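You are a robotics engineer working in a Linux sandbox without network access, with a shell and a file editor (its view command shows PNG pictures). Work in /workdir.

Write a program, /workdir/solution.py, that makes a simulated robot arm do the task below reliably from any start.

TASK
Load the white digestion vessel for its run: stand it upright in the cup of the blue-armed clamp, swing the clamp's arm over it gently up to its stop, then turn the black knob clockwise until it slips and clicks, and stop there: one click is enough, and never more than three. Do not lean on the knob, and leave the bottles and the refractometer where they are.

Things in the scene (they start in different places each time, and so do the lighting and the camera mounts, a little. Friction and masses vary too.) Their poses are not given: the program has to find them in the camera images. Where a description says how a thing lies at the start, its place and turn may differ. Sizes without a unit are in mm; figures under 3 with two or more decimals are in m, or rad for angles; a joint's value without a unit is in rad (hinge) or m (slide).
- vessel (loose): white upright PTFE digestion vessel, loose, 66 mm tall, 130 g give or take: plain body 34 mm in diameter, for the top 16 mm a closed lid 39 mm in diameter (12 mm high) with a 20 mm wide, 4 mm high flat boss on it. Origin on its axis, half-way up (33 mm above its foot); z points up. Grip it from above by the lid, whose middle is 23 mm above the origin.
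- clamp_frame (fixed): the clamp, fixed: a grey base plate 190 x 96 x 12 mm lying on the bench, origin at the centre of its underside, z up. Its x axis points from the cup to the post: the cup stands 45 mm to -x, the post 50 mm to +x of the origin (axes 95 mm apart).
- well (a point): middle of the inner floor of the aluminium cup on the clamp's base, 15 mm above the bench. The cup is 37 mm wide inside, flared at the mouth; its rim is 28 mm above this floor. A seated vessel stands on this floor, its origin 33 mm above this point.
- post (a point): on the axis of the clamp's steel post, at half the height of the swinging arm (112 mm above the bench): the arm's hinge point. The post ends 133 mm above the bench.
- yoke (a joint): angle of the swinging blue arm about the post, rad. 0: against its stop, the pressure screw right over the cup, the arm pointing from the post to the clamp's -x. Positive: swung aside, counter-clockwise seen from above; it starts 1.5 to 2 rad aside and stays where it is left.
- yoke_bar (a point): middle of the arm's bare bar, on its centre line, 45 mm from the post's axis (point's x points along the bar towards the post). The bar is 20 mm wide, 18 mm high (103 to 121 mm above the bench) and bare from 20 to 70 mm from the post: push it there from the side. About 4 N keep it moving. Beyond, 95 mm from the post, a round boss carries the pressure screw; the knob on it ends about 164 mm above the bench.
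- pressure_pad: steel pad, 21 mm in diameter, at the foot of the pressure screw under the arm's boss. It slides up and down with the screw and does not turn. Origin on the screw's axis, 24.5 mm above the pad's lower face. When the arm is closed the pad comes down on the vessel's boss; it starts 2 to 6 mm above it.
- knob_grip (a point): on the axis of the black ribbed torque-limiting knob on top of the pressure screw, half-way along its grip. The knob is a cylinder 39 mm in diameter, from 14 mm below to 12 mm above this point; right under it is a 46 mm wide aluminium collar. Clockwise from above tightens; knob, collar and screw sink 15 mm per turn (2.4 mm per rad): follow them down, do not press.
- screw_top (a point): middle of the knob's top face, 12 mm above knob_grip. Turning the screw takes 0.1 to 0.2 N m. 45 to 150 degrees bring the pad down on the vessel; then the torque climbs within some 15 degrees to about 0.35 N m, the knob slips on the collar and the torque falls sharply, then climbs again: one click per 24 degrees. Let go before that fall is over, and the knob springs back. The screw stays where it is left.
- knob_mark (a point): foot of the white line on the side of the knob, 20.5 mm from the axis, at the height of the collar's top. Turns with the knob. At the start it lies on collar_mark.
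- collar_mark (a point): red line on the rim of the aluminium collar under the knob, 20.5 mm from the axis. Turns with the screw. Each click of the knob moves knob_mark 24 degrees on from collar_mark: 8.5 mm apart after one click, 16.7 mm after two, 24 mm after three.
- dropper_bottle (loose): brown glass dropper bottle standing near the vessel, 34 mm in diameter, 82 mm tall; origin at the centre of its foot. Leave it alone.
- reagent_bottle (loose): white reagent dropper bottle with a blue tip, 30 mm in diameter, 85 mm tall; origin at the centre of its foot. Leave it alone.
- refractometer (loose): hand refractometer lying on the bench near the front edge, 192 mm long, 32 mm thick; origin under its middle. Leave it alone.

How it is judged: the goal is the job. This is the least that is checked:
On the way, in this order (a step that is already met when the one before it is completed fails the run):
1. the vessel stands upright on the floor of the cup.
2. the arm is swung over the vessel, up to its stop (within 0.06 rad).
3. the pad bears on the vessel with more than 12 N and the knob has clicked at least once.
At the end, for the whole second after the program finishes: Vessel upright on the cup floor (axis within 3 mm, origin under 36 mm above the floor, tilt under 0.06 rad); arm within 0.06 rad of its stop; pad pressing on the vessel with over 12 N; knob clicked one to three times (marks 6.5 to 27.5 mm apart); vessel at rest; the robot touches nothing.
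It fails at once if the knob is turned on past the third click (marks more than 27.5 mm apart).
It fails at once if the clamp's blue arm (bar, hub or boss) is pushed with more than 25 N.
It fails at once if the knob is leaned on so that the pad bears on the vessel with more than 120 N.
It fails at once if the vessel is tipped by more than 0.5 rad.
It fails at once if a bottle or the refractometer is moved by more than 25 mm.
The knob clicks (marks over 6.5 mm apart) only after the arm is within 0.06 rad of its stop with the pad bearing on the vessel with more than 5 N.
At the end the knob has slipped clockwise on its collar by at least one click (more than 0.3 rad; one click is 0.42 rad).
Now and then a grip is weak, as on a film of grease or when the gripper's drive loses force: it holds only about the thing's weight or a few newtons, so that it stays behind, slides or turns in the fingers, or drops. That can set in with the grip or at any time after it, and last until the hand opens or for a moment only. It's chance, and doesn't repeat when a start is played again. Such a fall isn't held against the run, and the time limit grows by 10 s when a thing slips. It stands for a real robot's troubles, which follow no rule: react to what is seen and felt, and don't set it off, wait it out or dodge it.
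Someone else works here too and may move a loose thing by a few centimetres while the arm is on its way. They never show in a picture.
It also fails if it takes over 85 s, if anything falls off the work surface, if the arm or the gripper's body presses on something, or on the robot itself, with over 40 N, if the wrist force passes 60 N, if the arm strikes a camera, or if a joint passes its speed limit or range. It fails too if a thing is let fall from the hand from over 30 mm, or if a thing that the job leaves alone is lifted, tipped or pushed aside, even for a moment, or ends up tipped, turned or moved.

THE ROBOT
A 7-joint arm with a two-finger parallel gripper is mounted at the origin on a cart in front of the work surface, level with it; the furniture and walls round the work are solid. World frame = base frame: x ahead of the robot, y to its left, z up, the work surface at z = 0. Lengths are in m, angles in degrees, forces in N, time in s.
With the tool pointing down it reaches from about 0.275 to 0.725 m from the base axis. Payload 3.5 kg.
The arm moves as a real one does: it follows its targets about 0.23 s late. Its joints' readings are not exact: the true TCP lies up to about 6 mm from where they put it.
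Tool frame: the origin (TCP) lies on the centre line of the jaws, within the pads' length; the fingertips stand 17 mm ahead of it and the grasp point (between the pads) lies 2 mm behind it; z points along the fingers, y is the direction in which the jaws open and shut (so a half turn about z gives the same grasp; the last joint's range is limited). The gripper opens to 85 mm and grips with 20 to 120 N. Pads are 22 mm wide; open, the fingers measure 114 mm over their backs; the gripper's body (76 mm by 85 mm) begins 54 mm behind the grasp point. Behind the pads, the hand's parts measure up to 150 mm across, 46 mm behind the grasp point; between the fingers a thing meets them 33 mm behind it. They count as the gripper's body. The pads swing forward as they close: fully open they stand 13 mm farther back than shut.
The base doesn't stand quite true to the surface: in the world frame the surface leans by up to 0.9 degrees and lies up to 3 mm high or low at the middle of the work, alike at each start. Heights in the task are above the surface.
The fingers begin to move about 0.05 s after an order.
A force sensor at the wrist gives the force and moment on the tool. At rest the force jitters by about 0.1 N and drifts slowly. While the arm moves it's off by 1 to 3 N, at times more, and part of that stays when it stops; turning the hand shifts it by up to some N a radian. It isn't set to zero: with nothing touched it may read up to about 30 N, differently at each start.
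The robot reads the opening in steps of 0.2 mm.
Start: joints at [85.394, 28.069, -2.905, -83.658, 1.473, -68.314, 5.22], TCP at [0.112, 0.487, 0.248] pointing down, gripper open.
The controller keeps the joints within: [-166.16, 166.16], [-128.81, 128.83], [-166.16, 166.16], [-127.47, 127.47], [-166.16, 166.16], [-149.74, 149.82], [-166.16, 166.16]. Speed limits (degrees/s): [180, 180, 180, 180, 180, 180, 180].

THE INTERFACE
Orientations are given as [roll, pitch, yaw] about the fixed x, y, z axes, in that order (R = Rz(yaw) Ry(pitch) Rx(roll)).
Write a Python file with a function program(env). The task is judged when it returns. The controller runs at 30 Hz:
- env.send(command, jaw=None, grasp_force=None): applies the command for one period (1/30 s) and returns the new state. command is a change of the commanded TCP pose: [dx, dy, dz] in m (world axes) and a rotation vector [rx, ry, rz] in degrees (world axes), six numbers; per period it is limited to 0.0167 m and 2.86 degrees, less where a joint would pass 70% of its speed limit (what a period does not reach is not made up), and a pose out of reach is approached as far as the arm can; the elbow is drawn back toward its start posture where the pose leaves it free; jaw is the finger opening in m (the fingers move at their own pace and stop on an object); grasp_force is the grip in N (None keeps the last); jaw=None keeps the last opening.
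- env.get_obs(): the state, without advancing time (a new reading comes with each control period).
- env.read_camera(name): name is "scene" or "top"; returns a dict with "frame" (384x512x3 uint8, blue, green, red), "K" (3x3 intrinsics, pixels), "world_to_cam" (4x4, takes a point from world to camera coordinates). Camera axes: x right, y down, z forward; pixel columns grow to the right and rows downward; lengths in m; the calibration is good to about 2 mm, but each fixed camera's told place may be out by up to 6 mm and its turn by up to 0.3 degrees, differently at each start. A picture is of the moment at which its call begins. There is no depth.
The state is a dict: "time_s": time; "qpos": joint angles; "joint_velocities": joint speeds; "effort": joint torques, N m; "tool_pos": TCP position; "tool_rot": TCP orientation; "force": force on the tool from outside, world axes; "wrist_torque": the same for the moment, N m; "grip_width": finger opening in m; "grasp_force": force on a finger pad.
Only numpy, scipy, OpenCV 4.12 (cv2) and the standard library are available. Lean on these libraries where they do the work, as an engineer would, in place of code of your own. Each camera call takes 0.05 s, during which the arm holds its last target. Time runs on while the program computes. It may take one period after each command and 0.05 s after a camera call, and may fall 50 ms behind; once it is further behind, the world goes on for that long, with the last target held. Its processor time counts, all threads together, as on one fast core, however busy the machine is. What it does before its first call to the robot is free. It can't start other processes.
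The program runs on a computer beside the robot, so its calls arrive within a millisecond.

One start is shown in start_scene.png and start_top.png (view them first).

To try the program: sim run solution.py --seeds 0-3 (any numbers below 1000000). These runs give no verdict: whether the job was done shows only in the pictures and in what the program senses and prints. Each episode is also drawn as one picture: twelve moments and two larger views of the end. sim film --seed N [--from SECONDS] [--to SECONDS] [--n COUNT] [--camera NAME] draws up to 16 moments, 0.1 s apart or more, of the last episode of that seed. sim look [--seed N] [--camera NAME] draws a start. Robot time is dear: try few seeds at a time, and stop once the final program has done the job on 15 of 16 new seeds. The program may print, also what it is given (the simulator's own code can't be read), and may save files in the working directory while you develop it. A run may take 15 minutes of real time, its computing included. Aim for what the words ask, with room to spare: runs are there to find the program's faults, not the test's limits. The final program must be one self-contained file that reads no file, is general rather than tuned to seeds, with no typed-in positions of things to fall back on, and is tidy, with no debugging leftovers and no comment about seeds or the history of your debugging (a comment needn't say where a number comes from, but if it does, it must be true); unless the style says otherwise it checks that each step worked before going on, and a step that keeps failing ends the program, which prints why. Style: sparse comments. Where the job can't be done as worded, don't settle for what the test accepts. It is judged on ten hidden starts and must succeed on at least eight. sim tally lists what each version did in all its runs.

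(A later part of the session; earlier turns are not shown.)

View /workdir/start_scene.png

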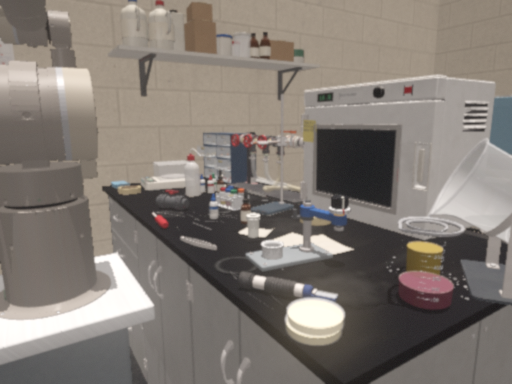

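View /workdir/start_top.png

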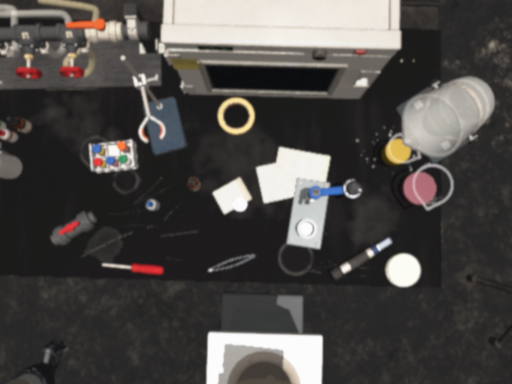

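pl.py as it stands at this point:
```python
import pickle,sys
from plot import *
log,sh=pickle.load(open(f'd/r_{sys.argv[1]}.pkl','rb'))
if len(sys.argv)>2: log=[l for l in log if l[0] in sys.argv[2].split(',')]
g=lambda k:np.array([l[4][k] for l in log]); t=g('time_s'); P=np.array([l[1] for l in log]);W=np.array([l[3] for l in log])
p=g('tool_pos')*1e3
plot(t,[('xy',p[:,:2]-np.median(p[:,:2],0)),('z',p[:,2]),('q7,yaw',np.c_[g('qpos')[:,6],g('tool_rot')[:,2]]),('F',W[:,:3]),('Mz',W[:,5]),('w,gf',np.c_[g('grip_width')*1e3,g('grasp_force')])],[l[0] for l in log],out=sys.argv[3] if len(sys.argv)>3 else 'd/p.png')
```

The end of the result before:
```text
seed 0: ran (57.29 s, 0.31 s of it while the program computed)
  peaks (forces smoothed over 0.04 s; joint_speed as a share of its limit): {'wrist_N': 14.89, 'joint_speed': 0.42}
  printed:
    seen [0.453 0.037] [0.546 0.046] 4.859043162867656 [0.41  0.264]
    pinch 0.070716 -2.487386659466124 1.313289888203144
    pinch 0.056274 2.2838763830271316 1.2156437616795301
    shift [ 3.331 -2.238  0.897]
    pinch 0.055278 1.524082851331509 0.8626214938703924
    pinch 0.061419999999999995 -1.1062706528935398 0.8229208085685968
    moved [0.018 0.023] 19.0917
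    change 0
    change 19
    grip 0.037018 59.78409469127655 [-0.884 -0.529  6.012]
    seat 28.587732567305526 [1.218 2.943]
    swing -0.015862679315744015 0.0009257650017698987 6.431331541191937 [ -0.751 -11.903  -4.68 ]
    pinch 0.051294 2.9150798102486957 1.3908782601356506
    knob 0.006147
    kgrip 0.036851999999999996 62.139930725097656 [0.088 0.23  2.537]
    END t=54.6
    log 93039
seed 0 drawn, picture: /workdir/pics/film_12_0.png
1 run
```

```bash
cd /workdir; python3 pl.py 93039; python3 pl.py 93039 tighten d/p2.png
```

View /workdir/d/p.png

View /workdir/d/p2.png

View /workdir/pics/film_12_0.png

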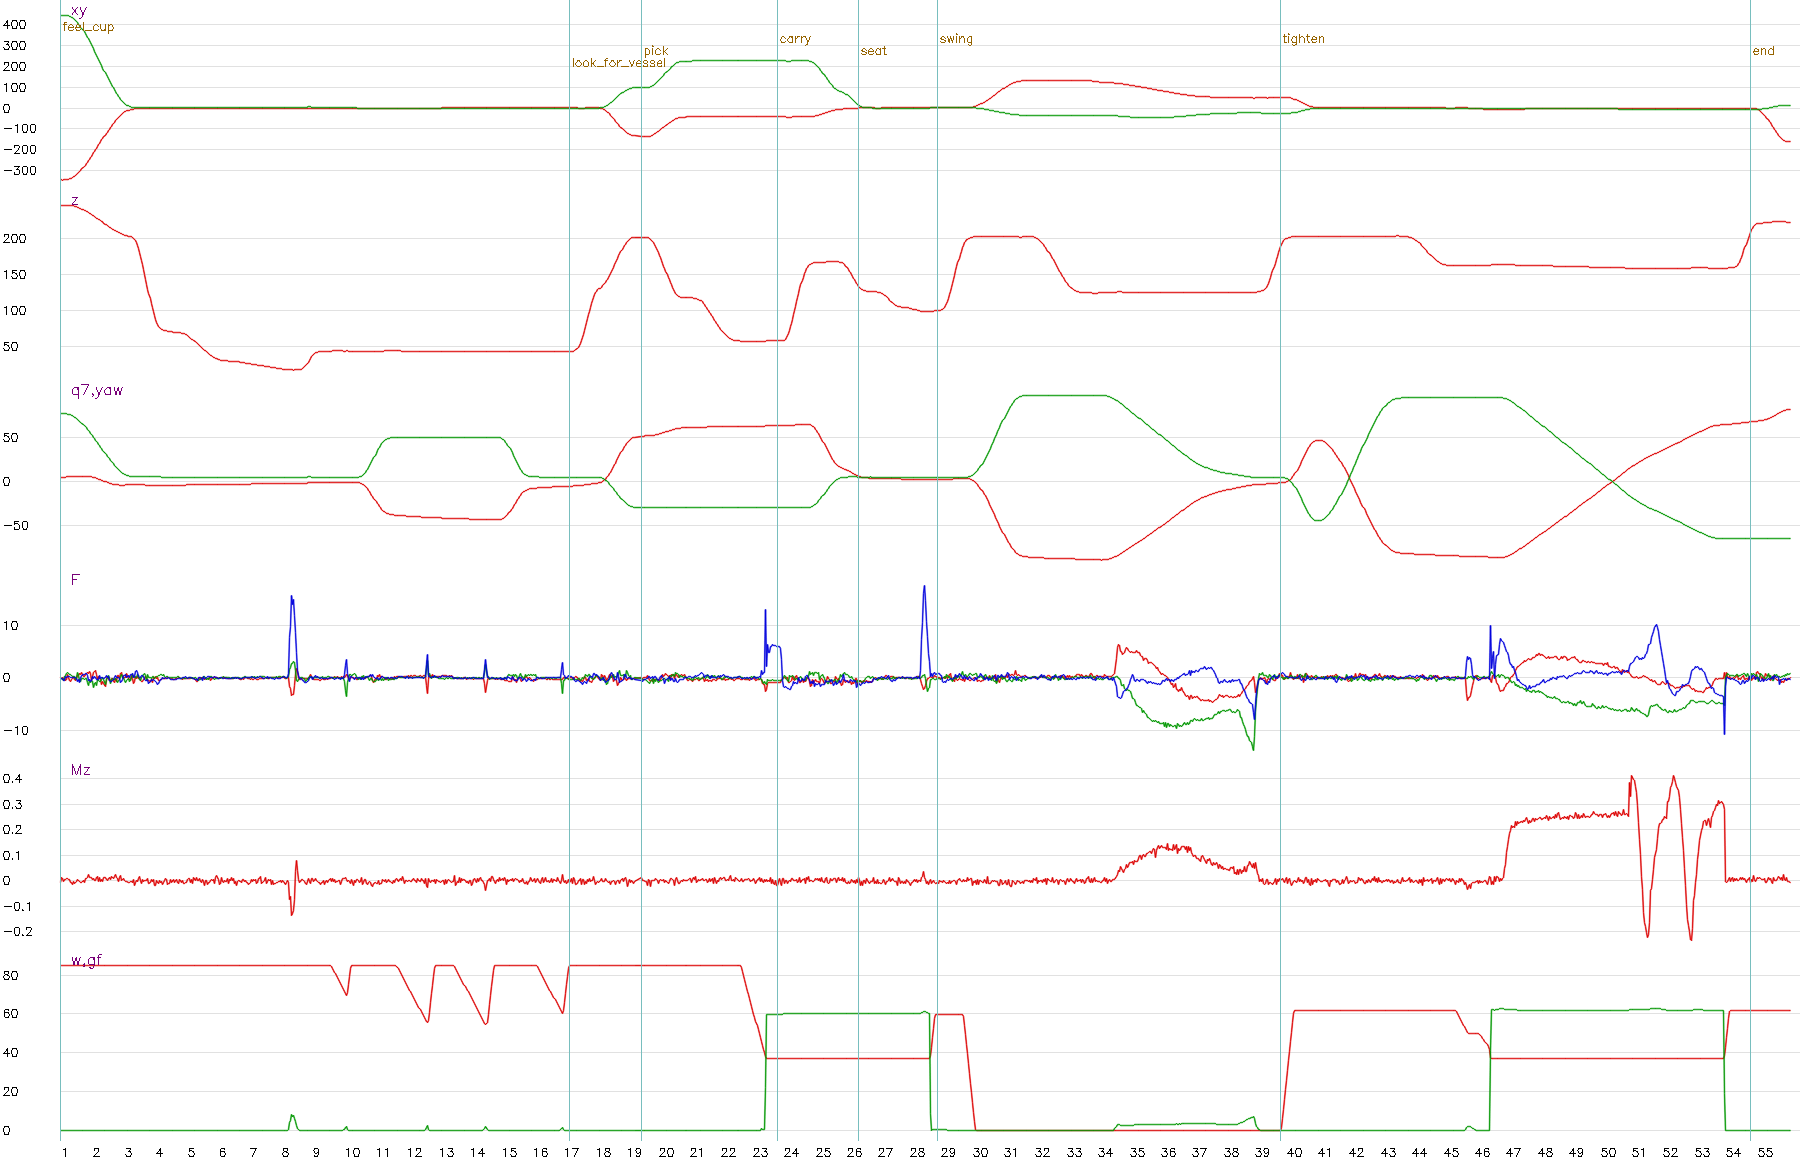

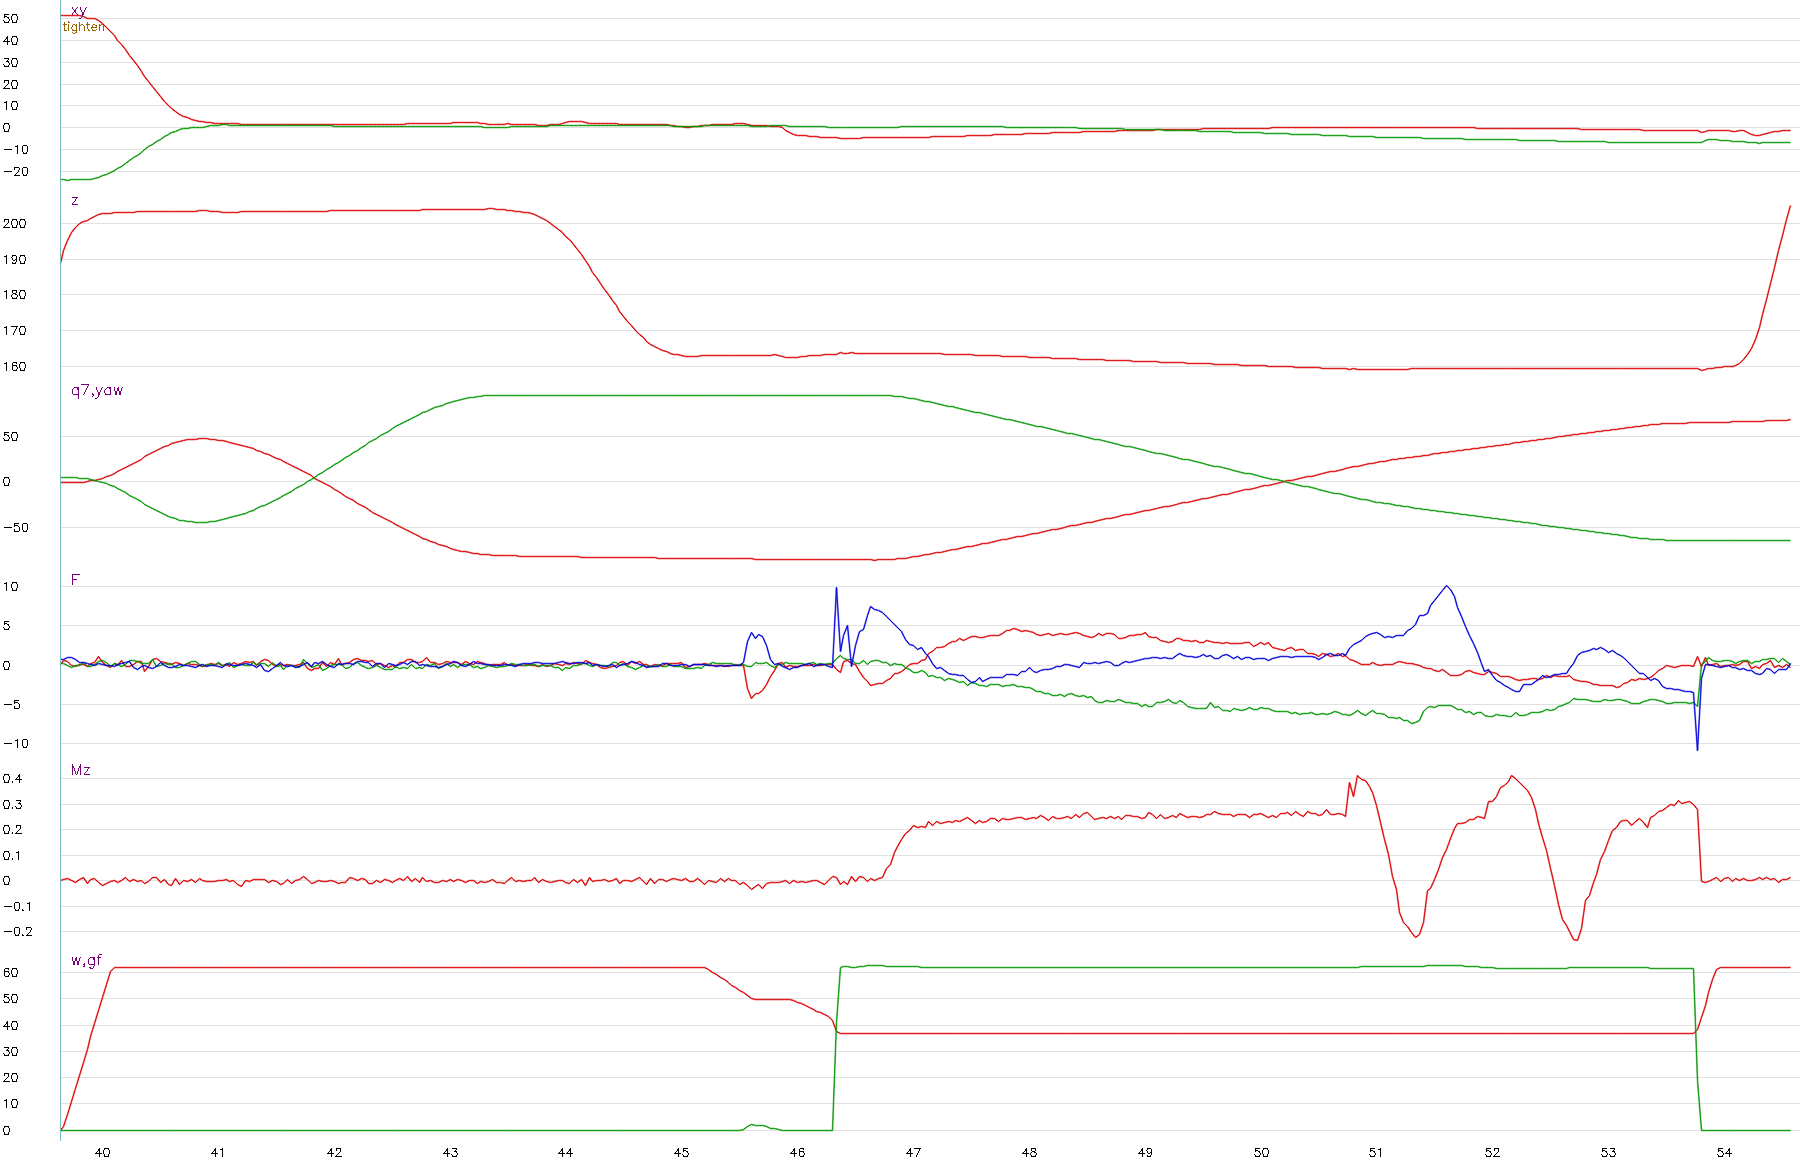

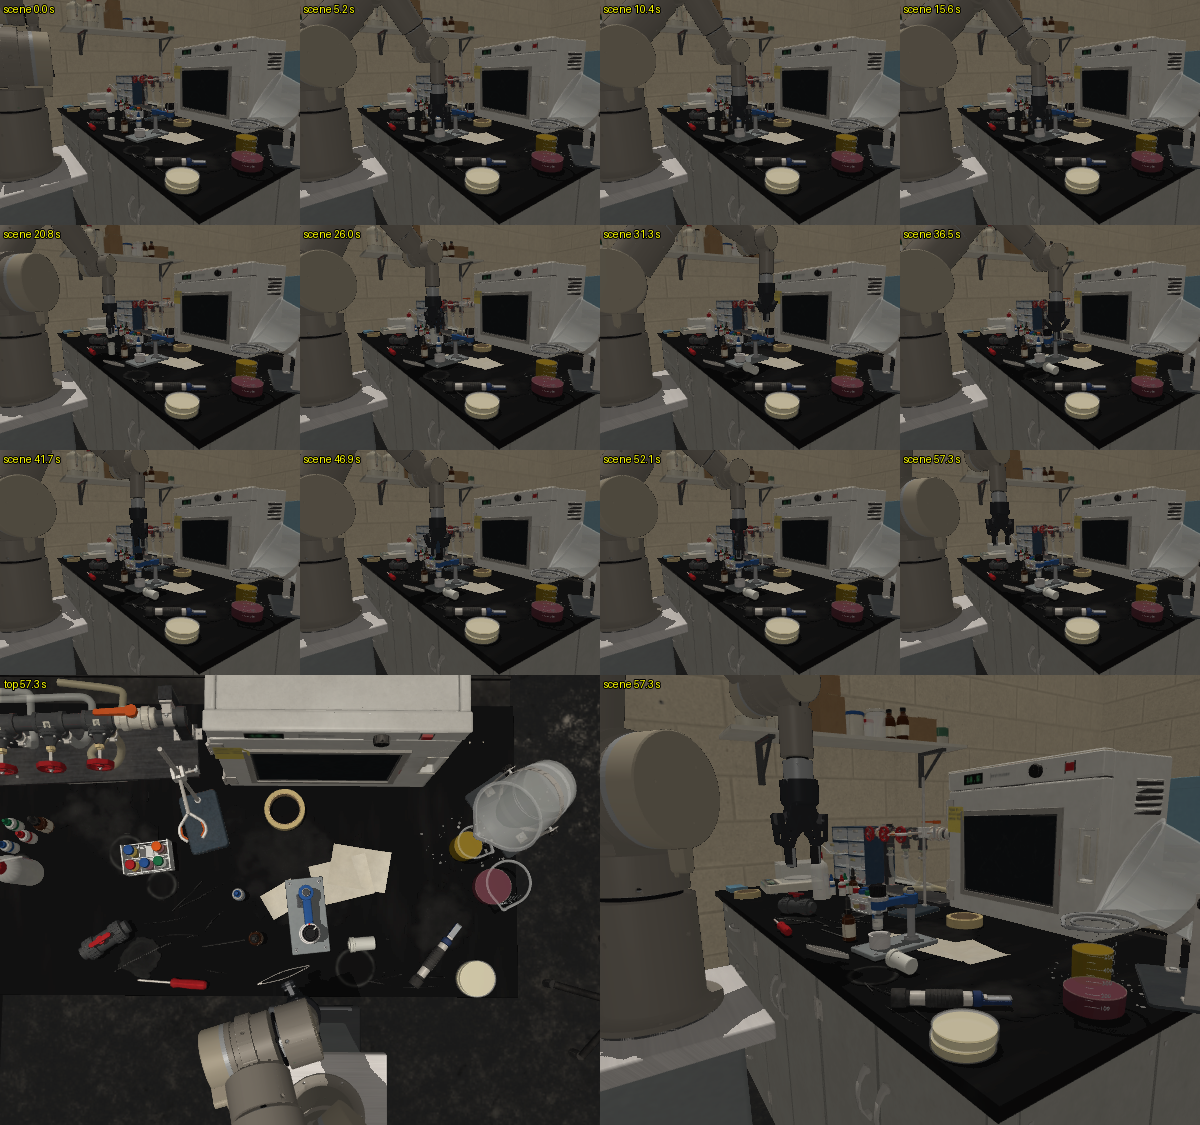

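```bash
cd /workdir; python3 - <<'E'
import pickle,numpy as np
np.set_printoptions(precision=2,suppress=True,linewidth=160)
log,sh=pickle.load(open('d/r_93039.pkl','rb'))
for i,l in enumerate(log):
    o=l[4]
    if l[0]=='feel_cup' and (o['grasp_force']>0 or log[i+1][4]['grasp_force']>0) or l[0]=='seat' and l[3][2]>1 or i%100==0: print(l[0],'%.2f'%o['time_s'],o['tool_pos']*1e3,(o['tool_pos']-l[1])*1e3,o['tool_rot'],l[3],'%.1f %.1f'%(o['grip_width']*1e3,o['grasp_force']))
E
```

```text
feel_cup 0.79 [110.54 484.65 246.09] [-0.24  0.32  0.04] [-179.94    0.38   77.12] [ 0.04 -0.01 -0.03 -0.   -0.   -0.  ] 85.3 0.0
feel_cup 4.12 [454.36  40.52  72.01] [1.78 3.29 4.01] [-180.     -0.44    5.14] [-0.16  0.28 -0.03  0.02  0.02  0.  ] 85.3 0.0
feel_cup 7.46 [453.97  39.87  21.18] [1.4  2.64 3.74] [179.94  -0.38   5.17] [-0.1   0.09  0.04 -0.01  0.01  0.  ] 85.3 0.0
feel_cup 8.03 [453.97  39.87  17.21] [1.39 2.64 3.74] [179.94  -0.38   5.17] [ 0.05  0.03  0.02 -0.   -0.01  0.  ] 85.3 0.0
feel_cup 8.06 [453.97  39.87  16.98] [1.39 2.64 3.74] [179.94  -0.38   5.17] [ 0.08  0.3   0.82 -0.03 -0.02 -0.01] 85.3 0.5
feel_cup 8.09 [454.02  39.86  16.9 ] [1.44 2.63 3.9 ] [179.94  -0.38   5.13] [-1.67  1.6   7.68 -0.07  0.29 -0.07] 85.3 3.8
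feel_cup 8.12 [454.02  39.85  16.87] [-0.   -0.01 -0.53] [179.94  -0.38   5.13] [-1.97  2.05  9.78 -0.05  0.31 -0.06] 85.3 4.8
feel_cup 8.16 [454.05  39.85  16.82] [ 0.03 -0.01 -0.57] [179.93  -0.38   5.11] [-3.3   2.85 15.61 -0.15  0.57 -0.14] 85.3 7.8
feel_cup 8.19 [454.07  39.85  16.83] [ 0.04 -0.   -0.56] [179.93  -0.38   5.09] [-3.14  2.85 14.08 -0.09  0.56 -0.13] 85.3 6.9
feel_cup 8.22 [454.09  39.85  16.82] [ 0.07 -0.01 -0.58] [179.92  -0.38   5.05] [-3.11  3.19 14.96 -0.03  0.54 -0.11] 85.3 7.4
feel_cup 8.26 [454.07  39.85  16.83] [ 0.05 -0.   -0.56] [179.91  -0.37   5.05] [-1.44  2.86 11.9   0.04  0.25 -0.07] 85.3 5.9
feel_cup 8.29 [454.    39.87  16.84] [-0.02  0.02 -0.55] [179.89  -0.34   5.1 ] [ 0.57  1.45  8.58 -0.12 -0.16  0.04] 85.3 4.3
feel_cup 8.32 [453.97  39.9   16.87] [-0.06  0.05 -0.52] [179.87  -0.31   5.12] [ 1.78 -0.51  4.8  -0.26 -0.39  0.08] 85.3 2.3
feel_cup 8.36 [453.86  39.96  16.93] [-0.16  0.1  -0.93] [179.86  -0.28   5.09] [ 1.23 -0.74  1.38 -0.12 -0.23  0.04] 85.3 0.6
feel_cup 8.39 [453.51  40.09  16.97] [-0.52  0.23 -2.17] [179.87  -0.21   5.05] [ 0.17 -0.28  0.53 -0.04 -0.07  0.  ] 85.3 0.1
feel_cup 9.79 [456.02  42.63  43.37] [2.   2.77 2.48] [179.94  -0.43   5.18] [-0.01  0.05 -0.03 -0.   -0.01  0.01] 73.7 0.0
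feel_cup 9.82 [455.81  42.58  43.3 ] [1.79 2.72 2.41] [179.94  -0.4    5.17] [ 0.21 -0.09 -0.09 -0.01 -0.01  0.01] 72.7 0.0
feel_cup 9.86 [455.67  42.5   43.26] [1.65 2.65 2.36] [179.93  -0.39   5.18] [ 0.04 -0.68  0.7  -0.2  -0.05  0.01] 71.7 0.5
feel_cup 9.89 [455.66  42.25  43.32] [1.64 2.4  2.42] [179.91  -0.39   5.18] [ 0.29 -2.47  2.44 -0.59 -0.1   0.01] 70.7 1.3
feel_cup 9.93 [455.71  41.85  43.45] [1.68 2.   2.56] [179.89  -0.39   5.17] [ 0.72 -3.44  3.44 -0.82 -0.11  0.01] 69.7 1.8
feel_cup 9.96 [455.69  41.69  43.5 ] [1.63 2.24 2.61] [179.89  -0.4    5.12] [ 0.42 -0.79  0.78 -0.06 -0.05 -0.  ] 70.9 0.0
feel_cup 10.79 [455.87  34.91  43.08] [1.18 2.38 2.18] [179.94  -0.34  27.59] [-0.83 -0.71  0.3   0.   -0.   -0.01] 85.0 0.0
feel_cup 12.39 [456.06  35.19  43.08] [1.37 2.66 2.18] [179.94  -0.38  50.17] [ 0.41  0.14  0.1   0.01 -0.01 -0.01] 58.3 0.0
feel_cup 12.43 [456.06  35.19  43.08] [1.37 2.67 2.18] [179.94  -0.38  50.17] [0.31 0.37 0.19 0.03 0.03 0.01] 57.3 0.1
feel_cup 12.46 [455.91  35.26  43.07] [1.22 2.73 2.17] [179.96  -0.37  50.16] [-1.46  1.81  2.65  0.37  0.37 -0.02] 56.3 1.2
feel_cup 12.49 [455.63  35.45  43.05] [0.94 2.92 2.15] [180.    -0.35  50.15] [-2.86  3.28  4.39  0.66  0.66 -0.03] 55.4 2.1
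feel_cup 12.53 [455.59  35.59  43.02] [0.91 3.05 2.12] [179.99  -0.35  50.17] [-0.24  0.65  0.24  0.04  0.03  0.01] 56.6 0.0
feel_cup 14.12 [457.29  37.64  43.09] [1.38 2.65 2.19] [179.94  -0.38  50.17] [-0.14  0.05 -0.07 -0.01  0.   -0.  ] 61.4 0.0
feel_cup 14.26 [457.28  37.64  43.09] [1.38 2.65 2.19] [179.94  -0.38  50.17] [-0.14 -0.02 -0.06 -0.    0.01  0.  ] 57.3 0.0
feel_cup 14.29 [457.29  37.64  43.09] [1.38 2.65 2.19] [179.94  -0.38  50.17] [-0.07  0.17 -0.05 -0.01  0.01 -0.01] 56.3 0.0
feel_cup 14.32 [457.2   37.68  43.09] [1.29 2.69 2.19] [179.95  -0.37  50.16] [-1.03  1.14  1.64  0.25  0.26 -0.01] 55.3 0.9
feel_cup 14.36 [456.93  37.84  43.07] [1.03 2.85 2.17] [179.99  -0.36  50.15] [-2.84  2.48  3.51  0.59  0.58 -0.04] 54.4 1.8
feel_cup 14.39 [456.89  37.99  43.04] [0.98 3.   2.14] [179.99  -0.36  50.18] [-0.53  0.24  0.09  0.01  0.03  0.  ] 55.6 0.0
feel_cup 16.69 [457.3   37.61  43.11] [1.39 2.62 2.21] [179.94  -0.38   5.16] [-0.3   0.15  0.03  0.    0.01 -0.  ] 63.4 0.0
feel_cup 16.73 [457.29  37.61  43.11] [1.39 2.62 2.21] [179.94  -0.38   5.16] [-0.19  0.07  0.07 -0.02  0.02 -0.01] 62.4 0.0
feel_cup 16.76 [457.31  37.51  43.14] [1.4  2.52 2.24] [179.93  -0.38   5.17] [-0.31 -1.14  1.62 -0.34 -0.01  0.  ] 61.4 0.8
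feel_cup 16.79 [457.36  37.19  43.25] [1.45 2.2  2.36] [179.9   -0.38   5.17] [-0.36 -2.97  2.88 -0.68  0.03  0.02] 60.4 1.5
feel_cup 16.82 [457.41  36.96  43.34] [1.5  1.97 2.45] [179.9   -0.39   5.13] [ 0.04 -0.5   0.69 -0.04 -0.01  0.  ] 61.6 0.0
look_for_vessel 17.46 [455.88  37.59  66.95] [ -0.03   2.6  -33.39] [-180.     -0.2     5.13] [-0.25 -0.05 -0.82 -0.01  0.01  0.  ] 85.0 0.0
pick 21.04 [415.22 265.52 116.84] [2.23 3.31 8.82] [-179.99   -0.42  -29.82] [-0.33  0.04  0.46  0.   -0.    0.02] 85.0 0.0
carry 24.43 [414.54 265.07 141.45] [  1.55   2.86 -22.94] [-179.95   -0.34  -29.86] [-0.3  -0.28 -0.03 -0.01  0.03  0.01] 37.0 60.0
seat 27.76 [457.25  37.63 104.15] [1.34 2.64 4.59] [179.94  -0.39   5.17] [-0.03  0.09  0.14  0.    0.01  0.  ] 37.0 60.0
seat 28.19 [457.47  37.69  98.81] [1.56 2.7  5.31] [179.94  -0.39   5.17] [-0.21 -0.11  1.43  0.03  0.02 -0.  ] 37.0 60.2
seat 28.23 [457.5   37.61  98.48] [1.59 2.62 5.45] [179.94  -0.4    5.17] [-0.96  0.04  7.26  0.16  0.2   0.01] 37.0 60.6
seat 28.26 [457.67  37.54  98.33] [ 0.18 -0.07 -0.66] [179.93  -0.42   5.19] [-1.59  0.49 10.53  0.27  0.33  0.02] 37.0 60.9
seat 28.29 [457.82  37.47  98.15] [ 0.32 -0.13 -0.83] [179.92  -0.44   5.19] [-2.19  0.48 16.12  0.36  0.53  0.04] 37.0 61.3
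seat 28.32 [457.86  37.42  98.02] [ 0.36 -0.19 -0.97] [179.92  -0.45   5.17] [-2.05  0.61 17.7   0.5   0.56  0.01] 37.0 61.4
seat 28.36 [457.7   37.44  97.98] [ 0.21 -0.17 -1.  ] [179.9   -0.43   5.18] [-1.37 -0.05 14.78  0.25  0.38  0.  ] 37.0 61.1
seat 28.39 [457.44  37.58  98.05] [-0.06 -0.02 -0.93] [179.88  -0.39   5.22] [-0.7  -1.51 10.71 -0.2   0.17 -0.01] 37.0 60.8
seat 28.43 [457.25  37.75  98.17] [-0.25  0.14 -0.82] [179.86  -0.33   5.21] [-0.13 -2.58  7.85 -0.51 -0.   -0.  ] 37.0 60.6
seat 28.46 [457.13  37.93  98.32] [-0.37  0.33 -0.67] [179.85  -0.28   5.2 ] [-0.02 -2.02  4.73 -0.39 -0.04 -0.01] 37.0 60.4
seat 28.49 [457.14  38.24  98.51] [-0.36  0.63 -0.47] [179.85  -0.25   5.22] [ 0.13 -1.73  3.23 -0.3  -0.01 -0.  ] 37.0 60.3
seat 28.66 [457.63  39.9   99.38] [0.14 2.29 0.39] [179.92  -0.22   5.22] [ 0.38 -0.34  1.02 -0.03 -0.02 -0.01] 57.6 0.1
swing 31.09 [572.66   8.51 202.93] [-12.77   6.2    2.03] [-180.     -0.32   86.91] [ 0.68 -0.62  0.3  -0.04 -0.05 -0.02] 0.0 0.0
swing 34.42 [576.55   0.48 125.74] [7.03 5.19 2.84] [179.79  -0.4   92.48] [ 3.75  0.22 -1.68  0.1  -0.72  0.02] -0.0 1.7
swing 37.76 [507.58  11.73 125.21] [ 0.87 -1.22  2.31] [179.86  -0.24  10.86] [-3.34 -6.41 -0.76 -1.29  0.65  0.06] -0.0 2.9
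tighten 41.09 [457.51  38.03 203.23] [1.6  3.04 2.34] [179.95  -0.36 -40.83] [ 0.15 -0.06  0.23 -0.   -0.01  0.  ] 61.9 0.0
tighten 44.42 [457.5   37.75 178.49] [ 1.59  2.76 11.64] [179.94  -0.39  95.17] [-0.19  0.38  0.12  0.   -0.01  0.  ] 61.9 0.0
tighten 47.76 [452.47  37.13 162.86] [2.27 2.2  2.59] [179.75  -0.41  70.67] [ 3.81 -2.43 -1.55 -0.6  -0.81  0.23] 36.9 61.8
tighten 51.09 [455.79  32.41 159.17] [1.91 1.57 2.13] [179.86  -0.5  -23.72] [ 0.04 -6.27  3.52 -0.97 -0.25  0.16] 36.9 62.3
tighten 54.42 [453.66  30.01 183.26] [  0.88   2.54 -26.87] [179.89  -0.35 -64.61] [ 0.56  0.84 -0.52  0.03 -0.01  0.01] 61.9 0.0
```

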